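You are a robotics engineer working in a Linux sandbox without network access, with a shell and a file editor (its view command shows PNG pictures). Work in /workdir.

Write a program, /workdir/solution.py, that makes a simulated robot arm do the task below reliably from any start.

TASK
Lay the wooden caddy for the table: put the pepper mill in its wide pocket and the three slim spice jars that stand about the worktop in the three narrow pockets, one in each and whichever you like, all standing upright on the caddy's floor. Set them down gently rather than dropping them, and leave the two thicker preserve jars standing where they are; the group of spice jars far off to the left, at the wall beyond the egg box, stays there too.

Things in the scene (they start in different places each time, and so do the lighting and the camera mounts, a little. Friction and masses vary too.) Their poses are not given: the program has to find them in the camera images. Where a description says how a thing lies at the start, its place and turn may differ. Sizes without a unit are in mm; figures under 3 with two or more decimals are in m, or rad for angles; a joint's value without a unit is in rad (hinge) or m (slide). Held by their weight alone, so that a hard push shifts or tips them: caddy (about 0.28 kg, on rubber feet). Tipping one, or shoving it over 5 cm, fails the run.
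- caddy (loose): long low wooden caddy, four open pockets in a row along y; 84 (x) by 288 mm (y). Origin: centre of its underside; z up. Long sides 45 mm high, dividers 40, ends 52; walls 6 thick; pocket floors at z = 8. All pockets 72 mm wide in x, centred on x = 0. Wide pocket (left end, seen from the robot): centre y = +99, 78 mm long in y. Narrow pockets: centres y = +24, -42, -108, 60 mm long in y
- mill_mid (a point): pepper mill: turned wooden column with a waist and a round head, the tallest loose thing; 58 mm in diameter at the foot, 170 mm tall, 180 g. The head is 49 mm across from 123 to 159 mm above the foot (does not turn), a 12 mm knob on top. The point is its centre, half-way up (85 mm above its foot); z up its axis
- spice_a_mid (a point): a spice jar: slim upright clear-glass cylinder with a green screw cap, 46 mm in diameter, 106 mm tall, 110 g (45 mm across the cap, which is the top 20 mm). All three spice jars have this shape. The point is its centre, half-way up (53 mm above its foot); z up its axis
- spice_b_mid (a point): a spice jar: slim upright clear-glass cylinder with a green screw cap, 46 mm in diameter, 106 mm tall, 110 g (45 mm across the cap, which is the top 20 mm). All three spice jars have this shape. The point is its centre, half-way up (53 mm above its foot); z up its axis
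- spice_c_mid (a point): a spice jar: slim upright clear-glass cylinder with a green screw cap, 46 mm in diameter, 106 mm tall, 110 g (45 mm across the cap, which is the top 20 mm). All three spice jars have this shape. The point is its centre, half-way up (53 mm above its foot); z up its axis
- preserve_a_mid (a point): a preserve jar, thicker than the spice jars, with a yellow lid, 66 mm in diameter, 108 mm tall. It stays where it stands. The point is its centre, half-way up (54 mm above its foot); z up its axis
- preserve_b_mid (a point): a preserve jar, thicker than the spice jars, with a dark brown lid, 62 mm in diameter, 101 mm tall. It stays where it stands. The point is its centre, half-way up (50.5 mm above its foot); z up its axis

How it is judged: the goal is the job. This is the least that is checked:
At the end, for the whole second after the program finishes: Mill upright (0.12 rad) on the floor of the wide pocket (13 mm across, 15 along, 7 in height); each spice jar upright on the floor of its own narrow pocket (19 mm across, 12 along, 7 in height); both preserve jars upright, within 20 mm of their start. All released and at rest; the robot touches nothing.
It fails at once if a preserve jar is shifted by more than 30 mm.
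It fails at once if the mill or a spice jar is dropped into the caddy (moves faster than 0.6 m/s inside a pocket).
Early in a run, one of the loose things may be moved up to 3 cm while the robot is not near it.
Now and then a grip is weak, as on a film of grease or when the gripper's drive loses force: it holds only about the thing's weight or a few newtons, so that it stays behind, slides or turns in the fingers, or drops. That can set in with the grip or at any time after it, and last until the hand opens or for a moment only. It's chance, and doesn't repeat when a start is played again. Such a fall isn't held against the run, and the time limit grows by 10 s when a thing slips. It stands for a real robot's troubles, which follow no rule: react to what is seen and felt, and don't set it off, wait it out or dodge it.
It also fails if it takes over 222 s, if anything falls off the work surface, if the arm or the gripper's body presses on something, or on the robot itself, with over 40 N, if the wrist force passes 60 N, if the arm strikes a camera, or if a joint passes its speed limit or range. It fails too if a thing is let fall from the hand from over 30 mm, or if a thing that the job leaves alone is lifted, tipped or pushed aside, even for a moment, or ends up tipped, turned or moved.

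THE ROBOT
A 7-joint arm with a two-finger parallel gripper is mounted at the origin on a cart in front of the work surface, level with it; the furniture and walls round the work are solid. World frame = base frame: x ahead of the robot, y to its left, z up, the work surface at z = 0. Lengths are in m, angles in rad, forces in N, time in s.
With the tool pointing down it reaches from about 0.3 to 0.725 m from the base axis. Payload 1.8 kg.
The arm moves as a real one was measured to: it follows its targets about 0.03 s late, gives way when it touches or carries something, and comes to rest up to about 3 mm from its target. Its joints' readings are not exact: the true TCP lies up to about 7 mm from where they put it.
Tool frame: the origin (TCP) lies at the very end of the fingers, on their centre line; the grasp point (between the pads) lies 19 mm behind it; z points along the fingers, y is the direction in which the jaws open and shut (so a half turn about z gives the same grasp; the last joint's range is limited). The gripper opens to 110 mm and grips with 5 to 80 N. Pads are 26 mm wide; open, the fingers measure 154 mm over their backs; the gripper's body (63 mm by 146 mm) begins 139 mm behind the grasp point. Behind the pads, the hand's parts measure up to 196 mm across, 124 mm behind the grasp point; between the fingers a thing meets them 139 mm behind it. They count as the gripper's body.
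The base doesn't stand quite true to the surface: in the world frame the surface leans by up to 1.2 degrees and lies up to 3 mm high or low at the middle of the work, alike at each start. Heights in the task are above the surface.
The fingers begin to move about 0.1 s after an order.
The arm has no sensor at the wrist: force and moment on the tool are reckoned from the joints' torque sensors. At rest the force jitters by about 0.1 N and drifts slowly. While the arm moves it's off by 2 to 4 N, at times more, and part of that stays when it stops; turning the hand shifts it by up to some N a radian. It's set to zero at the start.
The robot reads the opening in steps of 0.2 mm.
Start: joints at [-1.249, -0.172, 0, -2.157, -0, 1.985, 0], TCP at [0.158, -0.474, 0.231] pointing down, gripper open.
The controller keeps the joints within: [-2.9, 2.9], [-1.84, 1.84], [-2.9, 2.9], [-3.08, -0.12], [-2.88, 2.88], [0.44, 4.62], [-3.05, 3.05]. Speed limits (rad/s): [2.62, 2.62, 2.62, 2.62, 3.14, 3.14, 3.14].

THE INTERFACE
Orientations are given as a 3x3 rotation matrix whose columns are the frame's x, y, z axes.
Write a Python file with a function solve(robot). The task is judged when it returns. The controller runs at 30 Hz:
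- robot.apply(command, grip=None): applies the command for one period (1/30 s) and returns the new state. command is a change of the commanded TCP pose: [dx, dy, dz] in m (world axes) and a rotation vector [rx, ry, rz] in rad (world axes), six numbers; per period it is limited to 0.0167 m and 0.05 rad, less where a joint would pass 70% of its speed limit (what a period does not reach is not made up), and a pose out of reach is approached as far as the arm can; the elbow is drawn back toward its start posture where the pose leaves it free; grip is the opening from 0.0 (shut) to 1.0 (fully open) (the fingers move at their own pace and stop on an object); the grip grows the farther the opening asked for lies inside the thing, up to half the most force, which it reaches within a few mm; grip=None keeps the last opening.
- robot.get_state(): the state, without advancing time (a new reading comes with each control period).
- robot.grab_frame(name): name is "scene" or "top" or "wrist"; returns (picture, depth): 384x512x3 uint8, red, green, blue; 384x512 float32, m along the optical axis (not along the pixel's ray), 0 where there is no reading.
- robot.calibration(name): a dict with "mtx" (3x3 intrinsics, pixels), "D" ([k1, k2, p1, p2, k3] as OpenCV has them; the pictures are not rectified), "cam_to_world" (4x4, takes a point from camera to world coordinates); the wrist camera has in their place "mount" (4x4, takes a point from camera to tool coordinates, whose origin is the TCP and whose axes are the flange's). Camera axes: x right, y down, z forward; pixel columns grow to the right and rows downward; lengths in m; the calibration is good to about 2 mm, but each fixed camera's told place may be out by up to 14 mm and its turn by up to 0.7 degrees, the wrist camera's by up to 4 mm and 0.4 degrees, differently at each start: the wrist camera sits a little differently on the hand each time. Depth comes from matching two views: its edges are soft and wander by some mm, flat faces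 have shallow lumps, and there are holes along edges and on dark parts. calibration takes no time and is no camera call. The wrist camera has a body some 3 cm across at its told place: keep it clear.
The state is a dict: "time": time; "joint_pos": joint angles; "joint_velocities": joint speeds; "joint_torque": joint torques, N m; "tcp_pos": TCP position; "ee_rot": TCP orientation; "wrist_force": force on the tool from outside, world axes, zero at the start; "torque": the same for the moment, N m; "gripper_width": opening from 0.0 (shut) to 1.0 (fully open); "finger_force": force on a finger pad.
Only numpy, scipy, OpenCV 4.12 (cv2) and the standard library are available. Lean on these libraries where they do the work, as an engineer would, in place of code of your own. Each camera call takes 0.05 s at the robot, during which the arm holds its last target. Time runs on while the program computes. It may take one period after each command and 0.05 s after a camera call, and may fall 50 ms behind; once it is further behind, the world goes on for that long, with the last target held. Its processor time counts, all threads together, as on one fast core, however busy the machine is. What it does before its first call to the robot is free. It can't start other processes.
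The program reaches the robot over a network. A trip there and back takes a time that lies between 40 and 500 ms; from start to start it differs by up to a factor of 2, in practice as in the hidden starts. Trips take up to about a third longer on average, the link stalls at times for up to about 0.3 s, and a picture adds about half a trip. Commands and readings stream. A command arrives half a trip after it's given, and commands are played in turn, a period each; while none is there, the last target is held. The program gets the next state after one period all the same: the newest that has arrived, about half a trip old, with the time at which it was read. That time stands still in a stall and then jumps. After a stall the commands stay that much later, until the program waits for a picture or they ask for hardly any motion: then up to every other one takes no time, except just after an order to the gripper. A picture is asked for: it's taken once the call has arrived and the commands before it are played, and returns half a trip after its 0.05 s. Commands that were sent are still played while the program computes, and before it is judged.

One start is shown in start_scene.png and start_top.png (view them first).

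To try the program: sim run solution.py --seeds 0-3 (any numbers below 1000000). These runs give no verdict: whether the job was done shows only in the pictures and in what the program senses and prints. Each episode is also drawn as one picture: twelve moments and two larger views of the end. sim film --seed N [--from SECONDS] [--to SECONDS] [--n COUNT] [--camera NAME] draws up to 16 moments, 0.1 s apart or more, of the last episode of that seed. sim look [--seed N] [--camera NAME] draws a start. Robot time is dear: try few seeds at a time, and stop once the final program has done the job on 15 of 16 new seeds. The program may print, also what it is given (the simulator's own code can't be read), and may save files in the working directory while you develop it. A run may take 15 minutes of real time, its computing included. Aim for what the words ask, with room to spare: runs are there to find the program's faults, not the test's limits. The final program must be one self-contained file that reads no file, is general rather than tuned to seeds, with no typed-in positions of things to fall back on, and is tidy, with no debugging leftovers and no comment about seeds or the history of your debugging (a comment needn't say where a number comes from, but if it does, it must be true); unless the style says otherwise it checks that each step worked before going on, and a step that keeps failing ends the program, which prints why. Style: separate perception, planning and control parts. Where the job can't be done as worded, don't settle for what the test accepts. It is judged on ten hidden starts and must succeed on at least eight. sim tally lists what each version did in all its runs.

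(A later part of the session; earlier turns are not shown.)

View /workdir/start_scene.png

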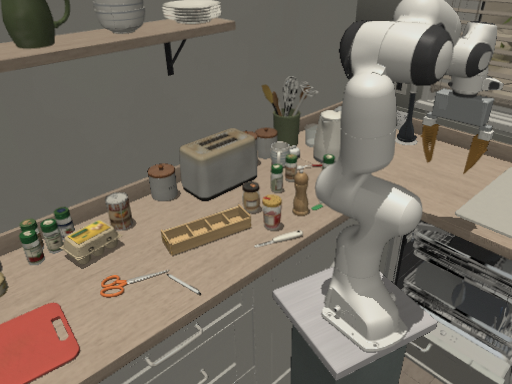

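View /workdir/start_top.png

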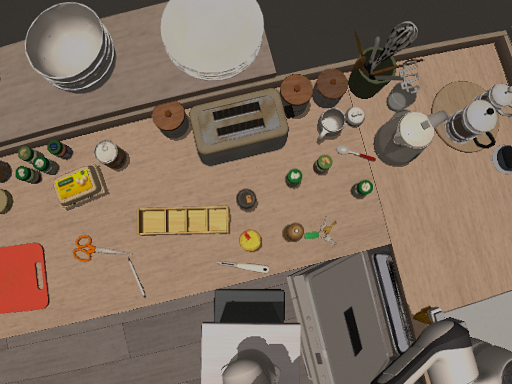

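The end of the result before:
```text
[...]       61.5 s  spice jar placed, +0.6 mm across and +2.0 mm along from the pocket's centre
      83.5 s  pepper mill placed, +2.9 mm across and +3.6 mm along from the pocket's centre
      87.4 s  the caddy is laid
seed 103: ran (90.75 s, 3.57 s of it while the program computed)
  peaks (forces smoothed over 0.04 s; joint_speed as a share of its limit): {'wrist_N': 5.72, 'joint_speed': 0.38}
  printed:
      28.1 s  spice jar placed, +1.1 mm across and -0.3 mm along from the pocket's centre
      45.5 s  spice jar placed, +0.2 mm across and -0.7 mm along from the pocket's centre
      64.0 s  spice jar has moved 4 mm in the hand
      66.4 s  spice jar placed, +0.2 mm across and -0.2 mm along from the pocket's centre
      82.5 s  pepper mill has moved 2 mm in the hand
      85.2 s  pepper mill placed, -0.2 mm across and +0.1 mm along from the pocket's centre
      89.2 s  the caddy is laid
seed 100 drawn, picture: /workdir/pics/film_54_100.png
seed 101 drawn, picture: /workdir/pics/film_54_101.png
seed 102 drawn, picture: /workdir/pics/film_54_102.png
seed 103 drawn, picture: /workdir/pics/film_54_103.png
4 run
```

```bash
cd /workdir; cat > chk.py <<'E'
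import cv2,numpy as np,sys,subprocess,glob,os
rows=[]
for s in sys.argv[1:]:
    f=max(glob.glob(f'pics/film_*_{s}.png'),key=os.path.getmtime);F=cv2.imread(f)[675:]
    a=cv2.imread(subprocess.check_output(['sim','look','--seed',s,'--camera','top'],text=True).split()[-1])
    w=cv2.resize(F[:,:600],(512,384),interpolation=cv2.INTER_AREA);b=cv2.resize(F[:,600:],(512,384),interpolation=cv2.INTER_AREA)
    d=cv2.convertScaleAbs(cv2.absdiff(cv2.GaussianBlur(a,(0,0),1),cv2.GaussianBlur(b,(0,0),1)),alpha=4);cv2.putText(w,s,(5,370),0,.9,(0,0,255),2)
    rows.append(np.hstack([w,a,b,d]))
cv2.imwrite('m.png',np.vstack(rows))
E
python3 chk.py 100 101 102 103
```

View /workdir/m.png

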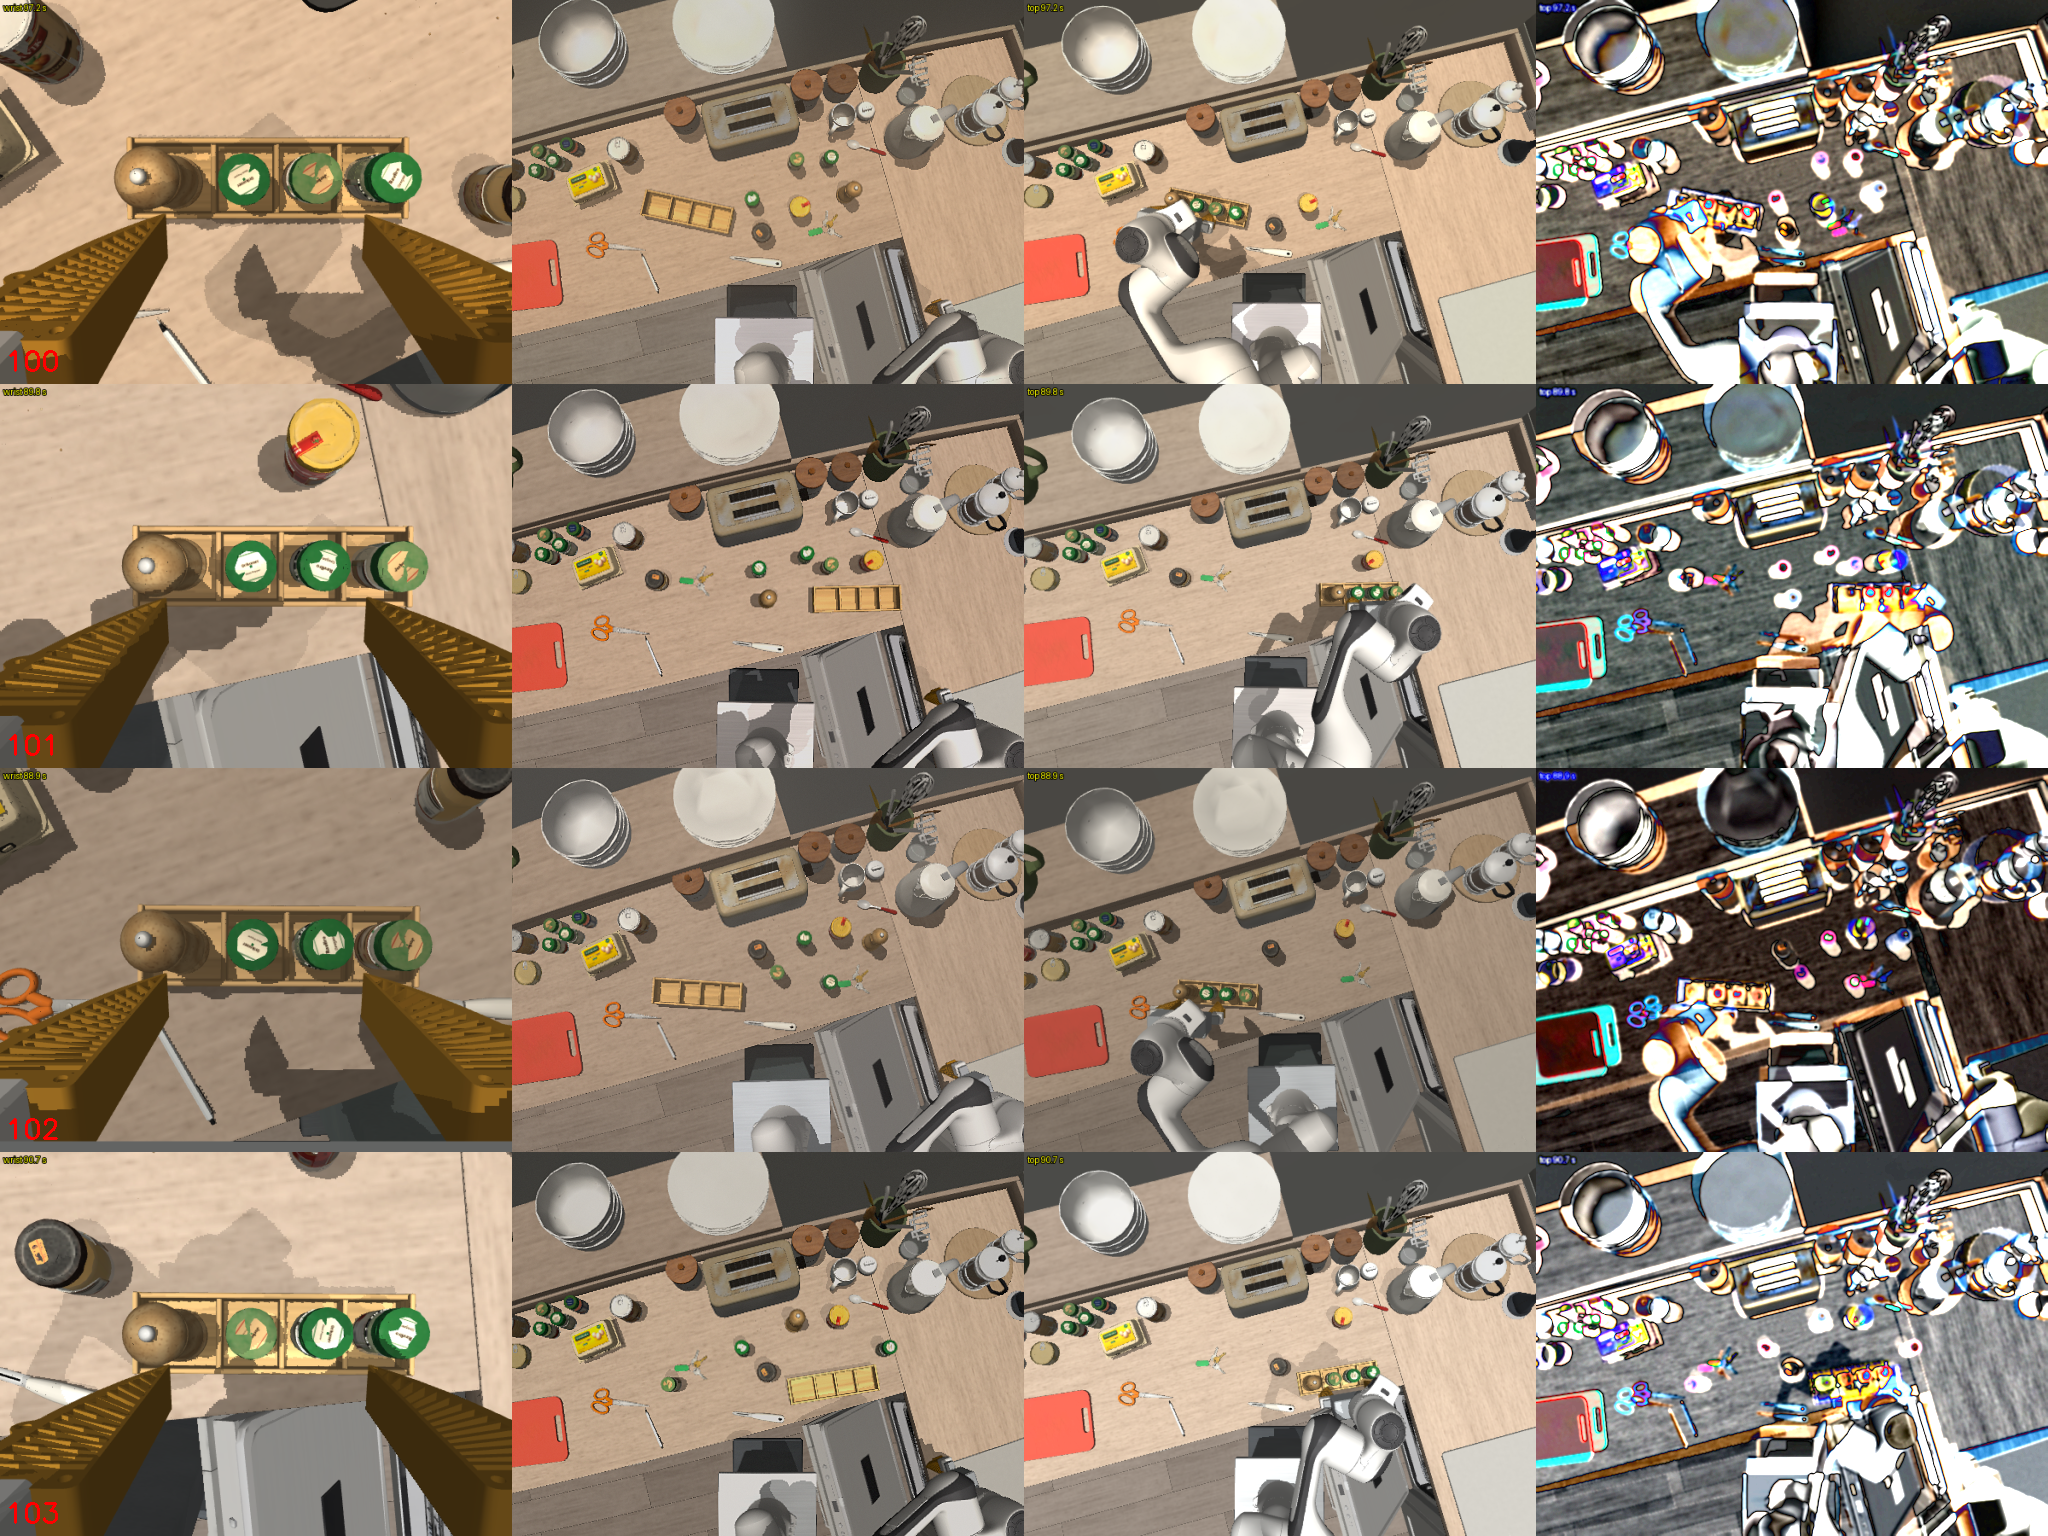

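```bash
cd /workdir; md5sum solution.py; sed -i 's/np.hstack(\[w,a,b,d\])/np.hstack([w,a,b])/' chk.py; sim run solution.py --seeds 104-107 && python3 chk.py 104 105 106 107
```

View /workdir/m.png

```text
9deda59ce6efa2677ae19e4ab999c9f8  solution.py
seed 104: ran (92.12 s, 2.59 s of it while the program computed)
  peaks (forces smoothed over 0.04 s; joint_speed as a share of its limit): {'wrist_N': 6.31, 'joint_speed': 0.42}
  printed:
      25.0 s  spice jar placed, +0.4 mm across and +1.4 mm along from the pocket's centre
      42.7 s  spice jar placed, +1.4 mm across and +1.1 mm along from the pocket's centre
      62.9 s  spice jar placed, +0.6 mm across and +2.0 mm along from the pocket's centre
      87.0 s  pepper mill placed, -3.1 mm across and -3.1 mm along from the pocket's centre
      90.7 s  the caddy is laid
seed 105: ran (96.0 s, 2.73 s of it while the program computed)
  peaks (forces smoothed over 0.04 s; joint_speed as a share of its limit): {'wrist_N': 6.97, 'joint_speed': 0.4}
  printed:
      26.3 s  spice jar placed, +0.1 mm across and +1.1 mm along from the pocket's centre
      45.3 s  spice jar placed, -0.1 mm across and +1.3 mm along from the pocket's centre
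      66.2 s  spice jar placed, +0.3 mm across and +1.7 mm along from the pocket's centre
      90.4 s  pepper mill placed, +1.4 mm across and +2.8 mm along from the pocket's centre
      94.5 s  the caddy is laid
seed 106: ran (107.71 s, 3.59 s of it while the program computed)
  peaks (forces smoothed over 0.04 s; joint_speed as a share of its limit): {'wrist_N': 5.81, 'joint_speed': 0.46}
  printed:
      27.9 s  spice jar placed, -0.4 mm across and -0.2 mm along from the pocket's centre
      46.1 s  spice jar placed, -0.0 mm across and -1.2 mm along from the pocket's centre
      53.8 s  spice jar: the grip is weak (9 N)
      75.3 s  spice jar placed, +0.1 mm across and -0.3 mm along from the pocket's centre
      81.7 s  pepper mill: the grip is weak (8 N)
     102.1 s  pepper mill placed, -0.1 mm across and +0.4 mm along from the pocket's centre
     106.2 s  the caddy is laid
seed 107: ran (95.3 s, 2.38 s of it while the program computed)
  peaks (forces smoothed over 0.04 s; joint_speed as a share of its limit): {'wrist_N': 5.61, 'joint_speed': 0.35}
  printed:
      26.5 s  spice jar placed, -0.2 mm across and -0.0 mm along from the pocket's centre
      46.9 s  spice jar placed, -0.4 mm across and +1.6 mm along from the pocket's centre
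      68.9 s  spice jar placed, -0.8 mm across and +2.1 mm along from the pocket's centre
      89.6 s  pepper mill placed, -0.4 mm across and +2.2 mm along from the pocket's centre
      93.8 s  the caddy is laid
seed 104 drawn, picture: /workdir/pics/film_58_104.png
seed 105 drawn, picture: /workdir/pics/film_58_105.png
seed 106 drawn, picture: /workdir/pics/film_58_106.png
seed 107 drawn, picture: /workdir/pics/film_58_107.png
4 run
```

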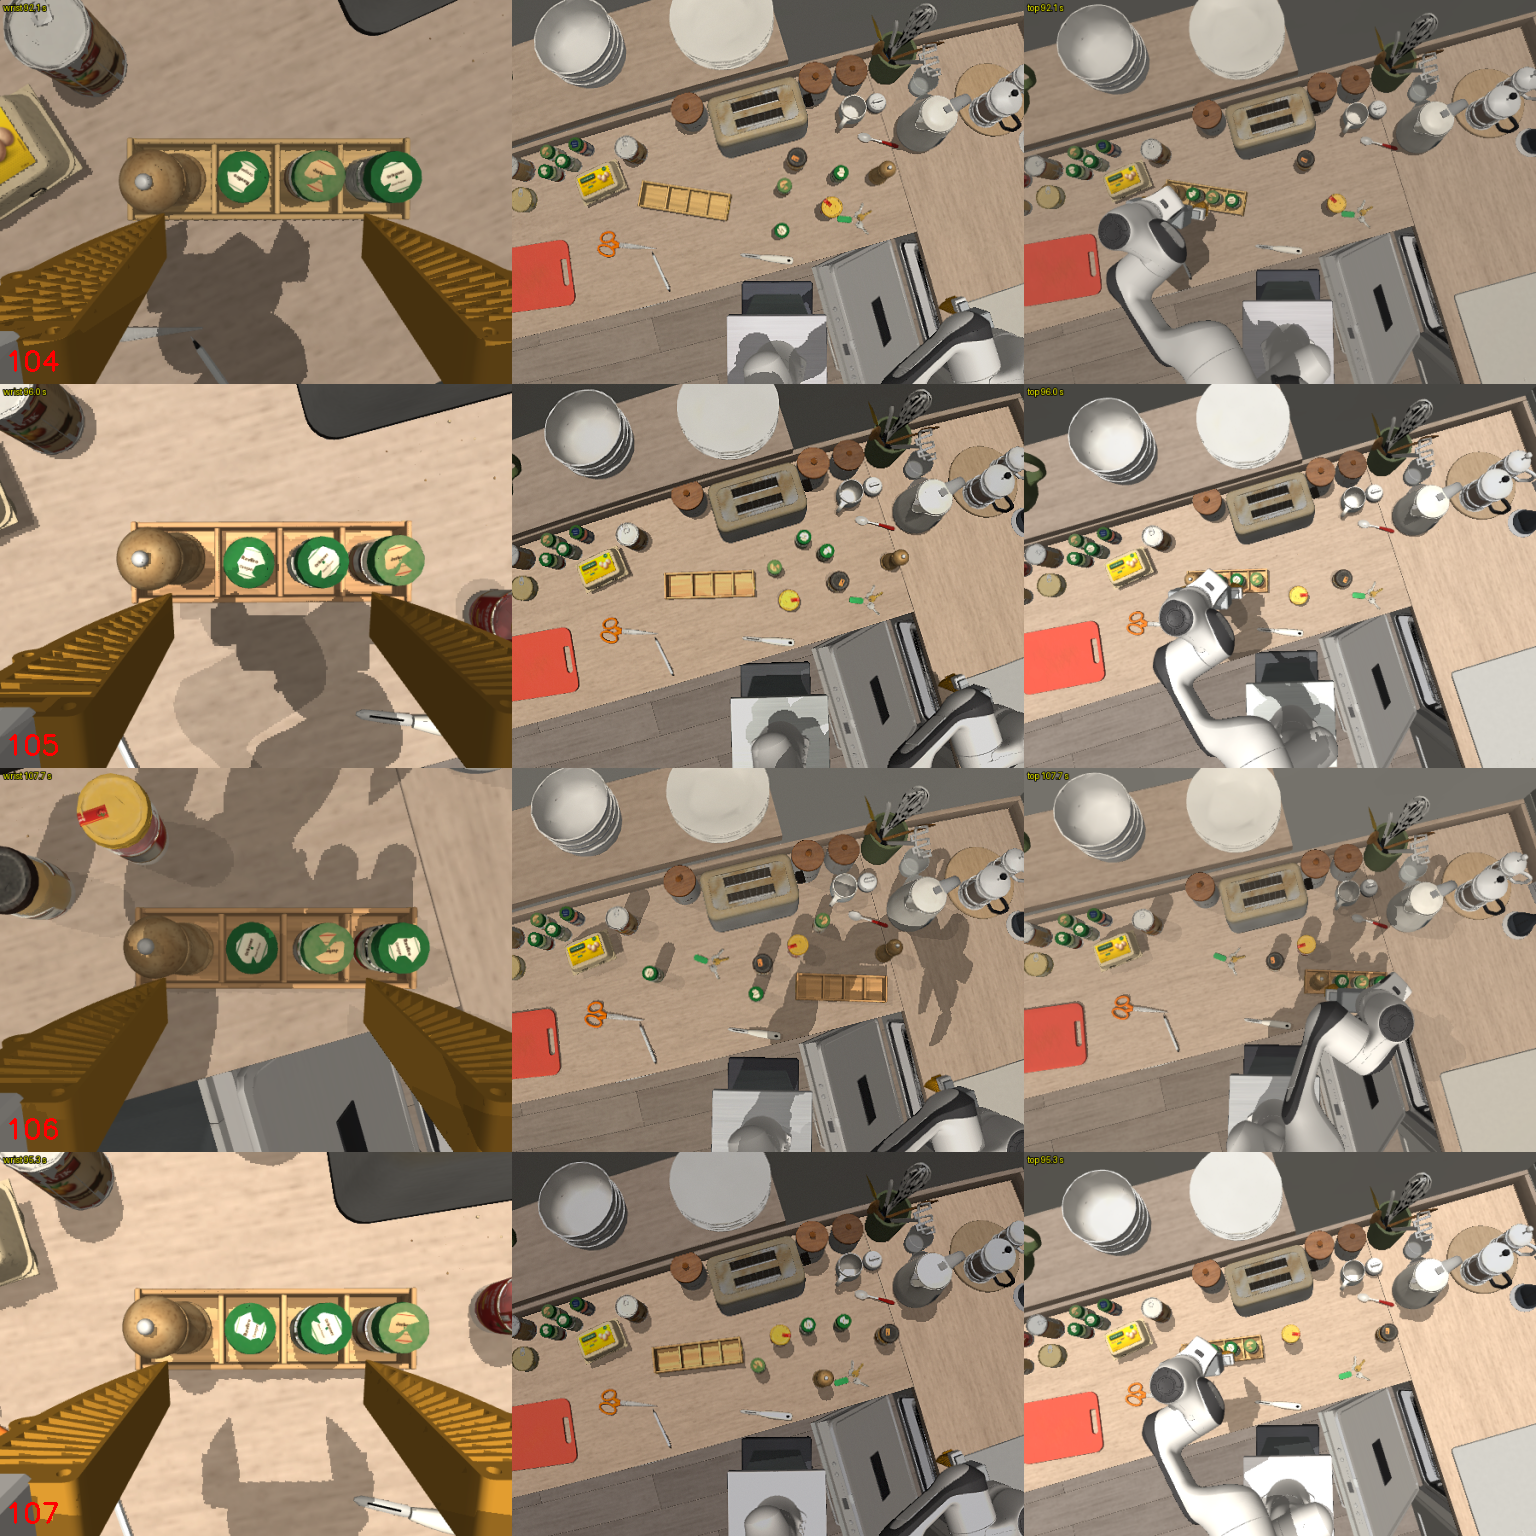

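```bash
cd /workdir; sim run solution.py --seeds 108-111 && python3 chk.py 108 109 110 111
```

View /workdir/m.png

```text
seed 108: ran (87.49 s, 2.82 s of it while the program computed)
  peaks (forces smoothed over 0.04 s; joint_speed as a share of its limit): {'wrist_N': 5.65, 'joint_speed': 0.35}
  printed:
      25.1 s  spice jar placed, -0.0 mm across and +0.8 mm along from the pocket's centre
      42.5 s  spice jar placed, -0.1 mm across and +1.9 mm along from the pocket's centre
      61.3 s  spice jar placed, +0.3 mm across and +2.3 mm along from the pocket's centre
      82.1 s  pepper mill placed, +1.7 mm across and +1.7 mm along from the pocket's centre
      86.0 s  the caddy is laid
seed 109: ran (81.6 s, 2.74 s of it while the program computed)
  peaks (forces smoothed over 0.04 s; joint_speed as a share of its limit): {'wrist_N': 5.6, 'joint_speed': 0.39}
  printed:
      25.9 s  spice jar placed, +0.0 mm across and +0.2 mm along from the pocket's centre
      42.5 s  spice jar placed, +2.1 mm across and -2.1 mm along from the pocket's centre
      59.5 s  spice jar placed, +0.1 mm across and -1.8 mm along from the pocket's centre
      76.2 s  pepper mill placed, +0.6 mm across and +0.3 mm along from the pocket's centre
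      80.1 s  the caddy is laid
seed 110: ran (111.54 s, 3.47 s of it while the program computed)
  peaks (forces smoothed over 0.04 s; joint_speed as a share of its limit): {'wrist_N': 5.59, 'joint_speed': 0.35}
  printed:
      27.0 s  spice jar placed, -0.4 mm across and +0.8 mm along from the pocket's centre
      32.8 s  spice jar: the grip is weak (15 N)
      51.1 s  spice jar placed, +0.1 mm across and +0.8 mm along from the pocket's centre
      56.9 s  spice jar: the grip is weak (11 N)
      64.8 s  spice jar: the grip has weakened
      87.1 s  spice jar placed, +0.3 mm across and -0.6 mm along from the pocket's centre
     106.1 s  pepper mill placed, +0.0 mm across and -1.1 mm along from the pocket's centre
     110.0 s  the caddy is laid
seed 111: ran (99.07 s, 2.94 s of it while the program computed)
  peaks (forces smoothed over 0.04 s; joint_speed as a share of its limit): {'wrist_N': 6.84, 'joint_speed': 0.37}
  printed:
      24.7 s  spice jar placed, +0.3 mm across and +0.7 mm along from the pocket's centre
      43.3 s  spice jar placed, +0.4 mm across and +0.9 mm along from the pocket's centre
      50.3 s  spice jar: the grip has weakened
      64.8 s  spice jar placed, -0.3 mm across and +3.3 mm along from the pocket's centre
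      72.2 s  pepper mill: the grip is weak (19 N)
      93.8 s  pepper mill placed, -0.9 mm across and +0.2 mm along from the pocket's centre
      97.6 s  the caddy is laid
seed 108 drawn, picture: /workdir/pics/film_62_108.png
seed 109 drawn, picture: /workdir/pics/film_62_109.png
seed 110 drawn, picture: /workdir/pics/film_62_110.png
seed 111 drawn, picture: /workdir/pics/film_62_111.png
4 run
```

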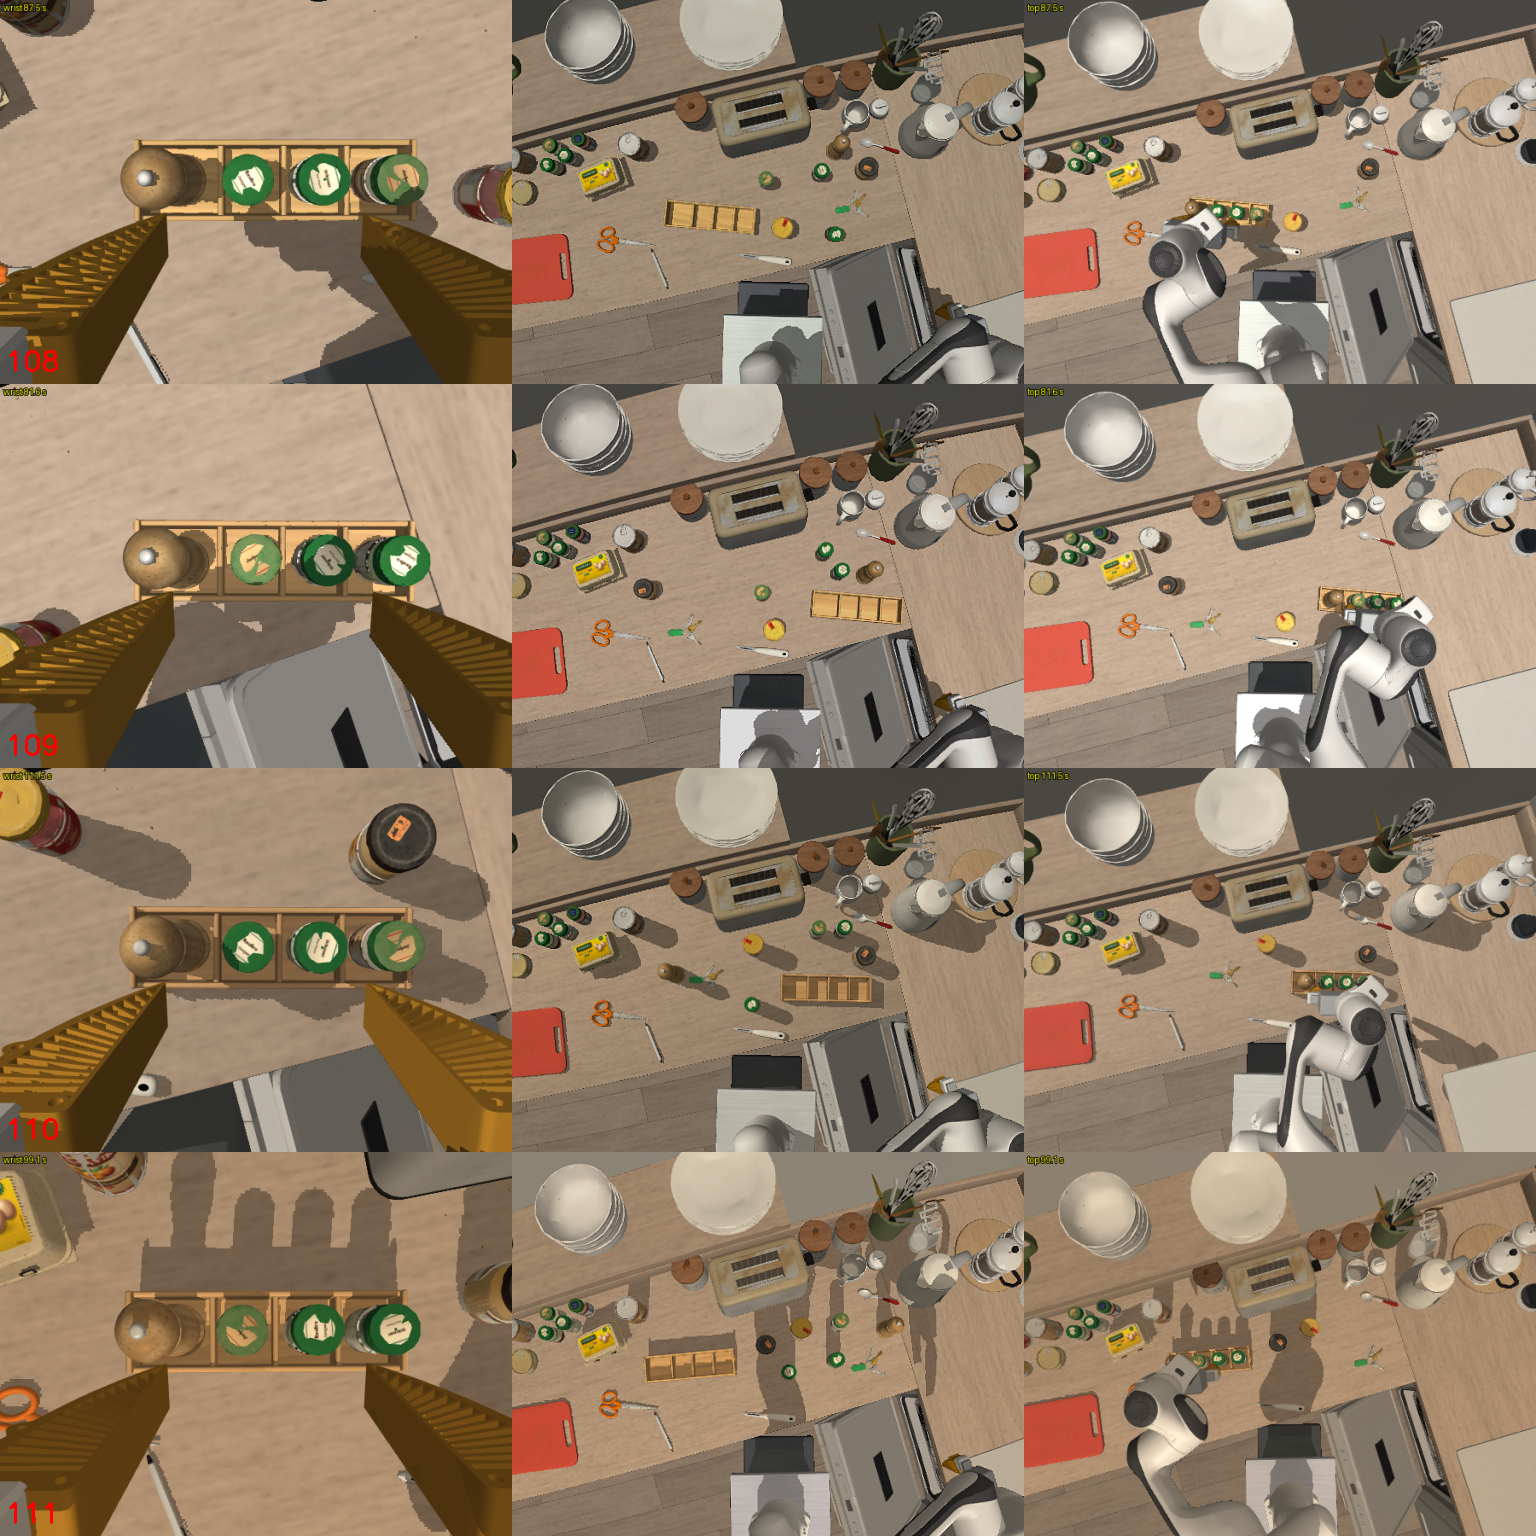

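```bash
cd /workdir; sim run solution.py --seeds 112-115 && python3 chk.py 112 113 114 115; cp $(sim film --seed 110 --from 63 --to 78 --n 16 --camera wrist | awk '{print $2}') m2.png
```

View /workdir/m.png

View /workdir/m2.png

```text
seed 112: ran (85.69 s, 2.68 s of it while the program computed)
  peaks (forces smoothed over 0.04 s; joint_speed as a share of its limit): {'wrist_N': 6.03, 'joint_speed': 0.33}
  printed:
      24.8 s  spice jar placed, -0.5 mm across and -0.0 mm along from the pocket's centre
      42.5 s  spice jar placed, -0.0 mm across and +1.1 mm along from the pocket's centre
      60.8 s  spice jar placed, -0.2 mm across and +1.9 mm along from the pocket's centre
      80.4 s  pepper mill placed, +0.7 mm across and +2.3 mm along from the pocket's centre
      84.2 s  the caddy is laid
seed 113: ran (87.22 s, 2.64 s of it while the program computed)
  peaks (forces smoothed over 0.04 s; joint_speed as a share of its limit): {'wrist_N': 7.83, 'joint_speed': 0.33}
  printed:
      24.1 s  spice jar placed, -0.7 mm across and +0.6 mm along from the pocket's centre
      43.8 s  spice jar placed, -0.9 mm across and +1.0 mm along from the pocket's centre
      64.0 s  spice jar placed, -0.9 mm across and +2.2 mm along from the pocket's centre
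      81.9 s  pepper mill placed, -1.0 mm across and +1.1 mm along from the pocket's centre
      85.7 s  the caddy is laid
seed 114: ran (76.93 s, 2.32 s of it while the program computed)
  peaks (forces smoothed over 0.04 s; joint_speed as a share of its limit): {'wrist_N': 4.71, 'joint_speed': 0.43}
  printed:
      25.2 s  spice jar placed, +1.5 mm across and +1.2 mm along from the pocket's centre
      40.5 s  spice jar placed, +1.2 mm across and -1.1 mm along from the pocket's centre
      55.9 s  spice jar placed, +1.1 mm across and -2.0 mm along from the pocket's centre
      71.6 s  pepper mill placed, -0.1 mm across and -2.2 mm along from the pocket's centre
      75.5 s  the caddy is laid
seed 115: ran (92.34 s, 2.73 s of it while the program computed)
  peaks (forces smoothed over 0.04 s; joint_speed as a share of its limit): {'wrist_N': 7.64, 'joint_speed': 0.38}
  printed:
      28.1 s  spice jar placed, +0.5 mm across and -0.2 mm along from the pocket's centre
      46.0 s  spice jar placed, +0.7 mm across and -0.9 mm along from the pocket's centre
      68.8 s  spice jar placed, +0.1 mm across and -0.8 mm along from the pocket's centre
      86.7 s  pepper mill placed, +1.0 mm across and +1.2 mm along from the pocket's centre
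      90.8 s  the caddy is laid
seed 112 drawn, picture: /workdir/pics/film_66_112.png
seed 113 drawn, picture: /workdir/pics/film_66_113.png
seed 114 drawn, picture: /workdir/pics/film_66_114.png
seed 115 drawn, picture: /workdir/pics/film_66_115.png
4 run
```

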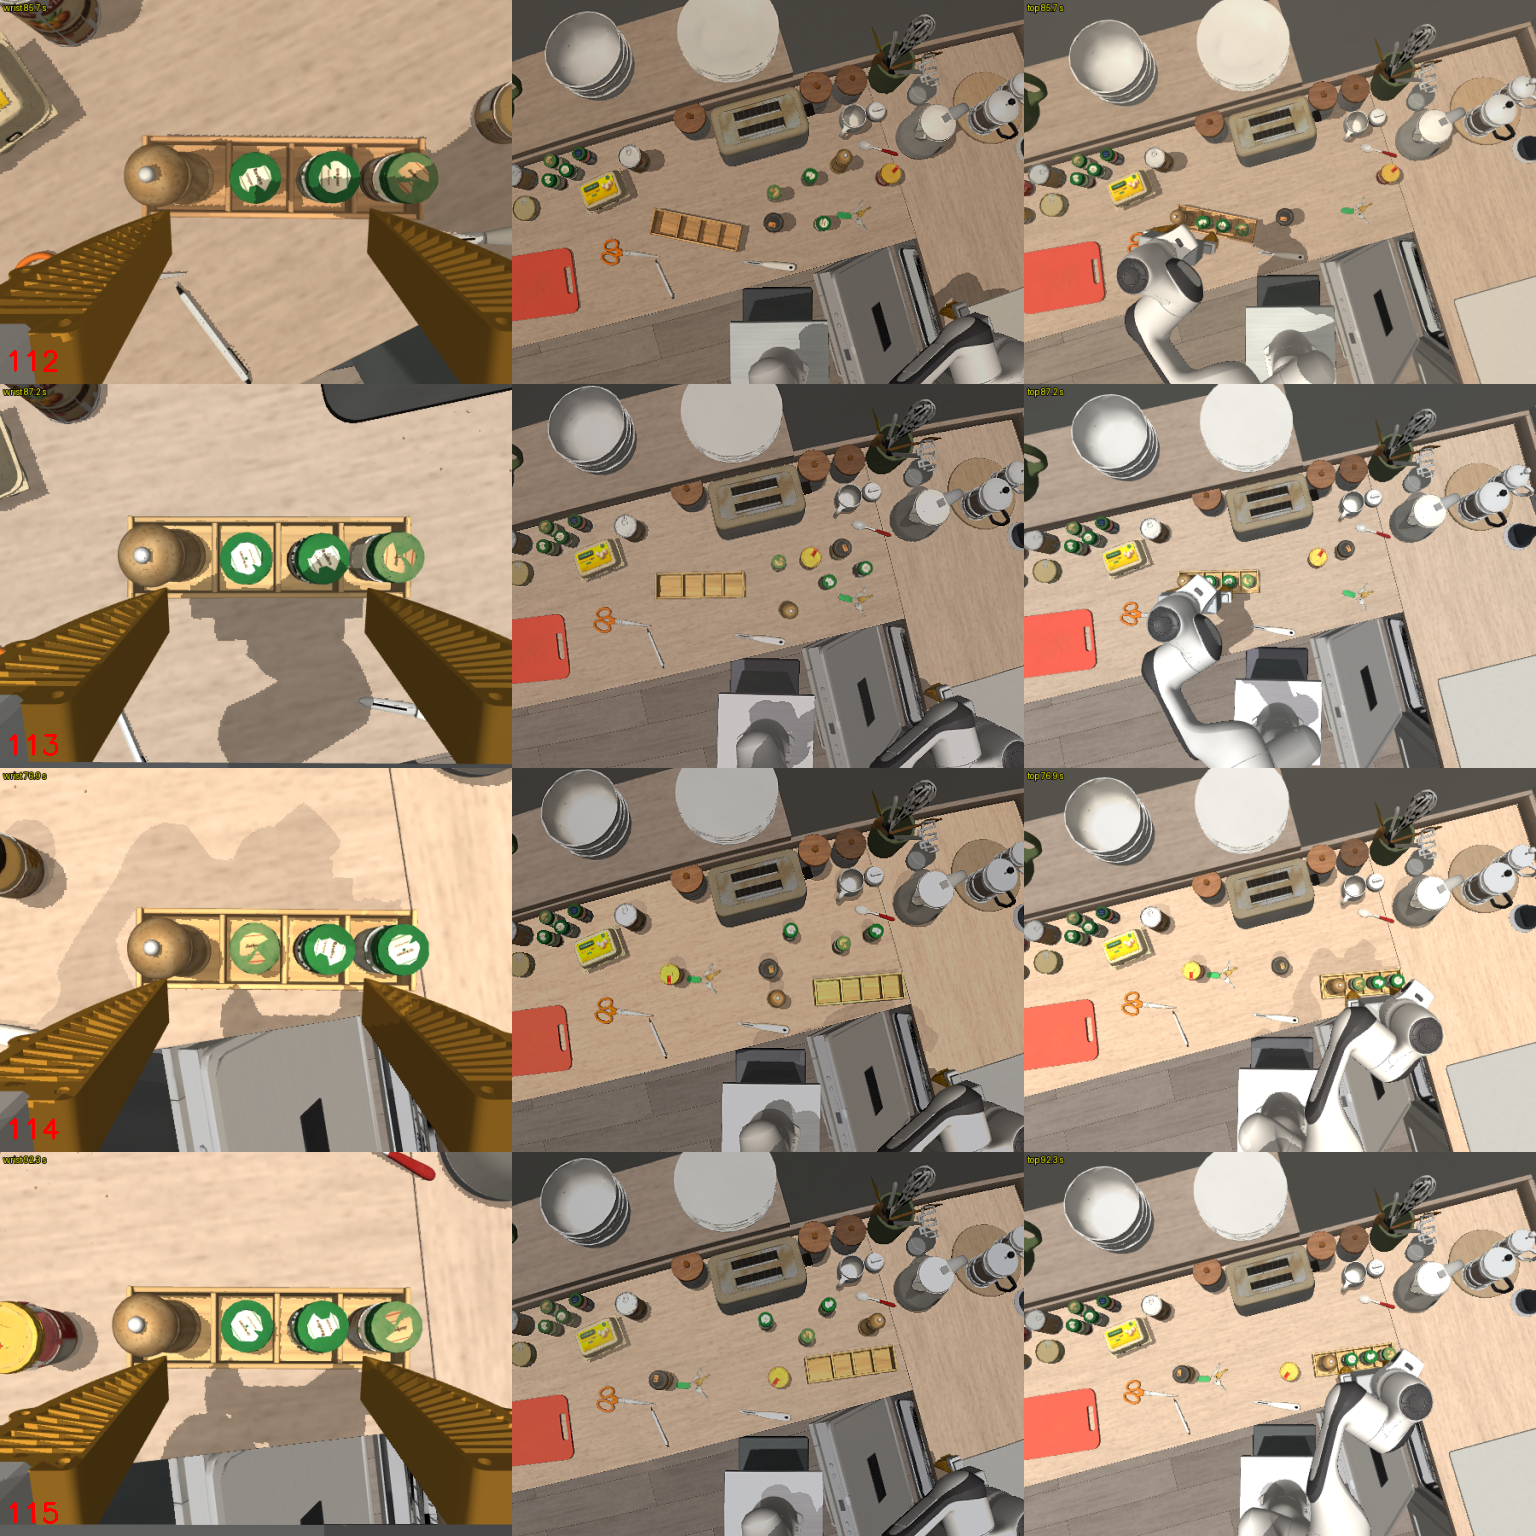

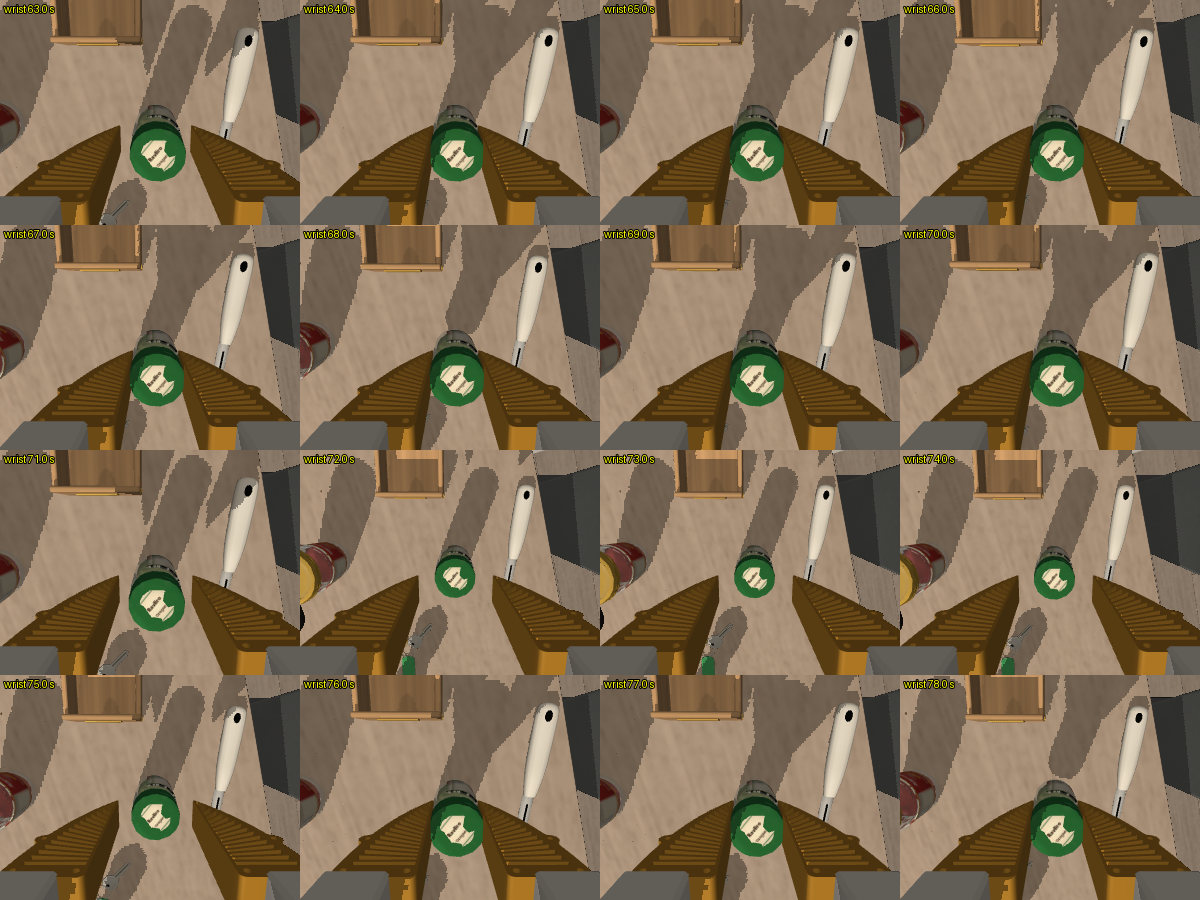

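```bash
cd /workdir; md5sum solution.py; wc -l solution.py; grep -nEi 'seed|debug|pickle|open\(|todo|inject' solution.py; grep -n 'print(' solution.py; grep -E '^(import|from)' solution.py; sim tally
```

```text
9deda59ce6efa2677ae19e4ab999c9f8  solution.py
1498 solution.py
1106:        print(f"{self.arm.state['time']:6.1f} s  {message}")
from collections import Counter
from dataclasses import dataclass, field
from itertools import product
import cv2
import numpy as np
from scipy import ndimage
from scipy.optimize import least_squares
from scipy.spatial import cKDTree
from scipy.spatial.transform import Rotation
version 1, probe0.py: 1 runs, on seeds 4; peak wrist force 0 N, highest fall 0 mm, largest shift of a thing to be left alone 0 mm
version 2, probe1.py: 1 runs, on seeds 4; peak wrist force 9 N, highest fall 0 mm, largest shift of a thing to be left alone 0 mm
version 3, dev.py: 2 runs, on seeds 0-1; peak wrist force 8 N, highest fall 0 mm, largest shift of a thing to be left alone 0 mm
version 4, dev.py: 6 runs, on seeds 10-15; peak wrist force 9 N, highest fall 0 mm, largest shift of a thing to be left alone 0 mm
version 5, dev.py: 4 runs, on seeds 10,12-13,15; peak wrist force 8 N, highest fall 0 mm, largest shift of a thing to be left alone 0 mm
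version 6, inj.py: 2 runs, on seeds 21-22; peak wrist force 7 N, highest fall 62 mm, largest shift of a thing to be left alone 0 mm
version 7, inj.py: 2 runs, on seeds 21-22; peak wrist force 7 N, highest fall 59 mm, largest shift of a thing to be left alone 1 mm
version 8, probe2.py: 30 runs, on seeds 23-52; peak wrist force 0 N, highest fall 0 mm, largest shift of a thing to be left alone 0 mm
version 9, inj.py: 1 runs, on seeds 26; peak wrist force 5 N, highest fall 0 mm, largest shift of a thing to be left alone 0 mm
version 10, inj.py: 1 runs, on seeds 35; peak wrist force 6 N, highest fall 0 mm, largest shift of a thing to be left alone 0 mm
version 11, solution.py as it stands: 16 runs, on seeds 100-115; peak wrist force 8 N, highest fall 0 mm, largest shift of a thing to be left alone 0 mm
```

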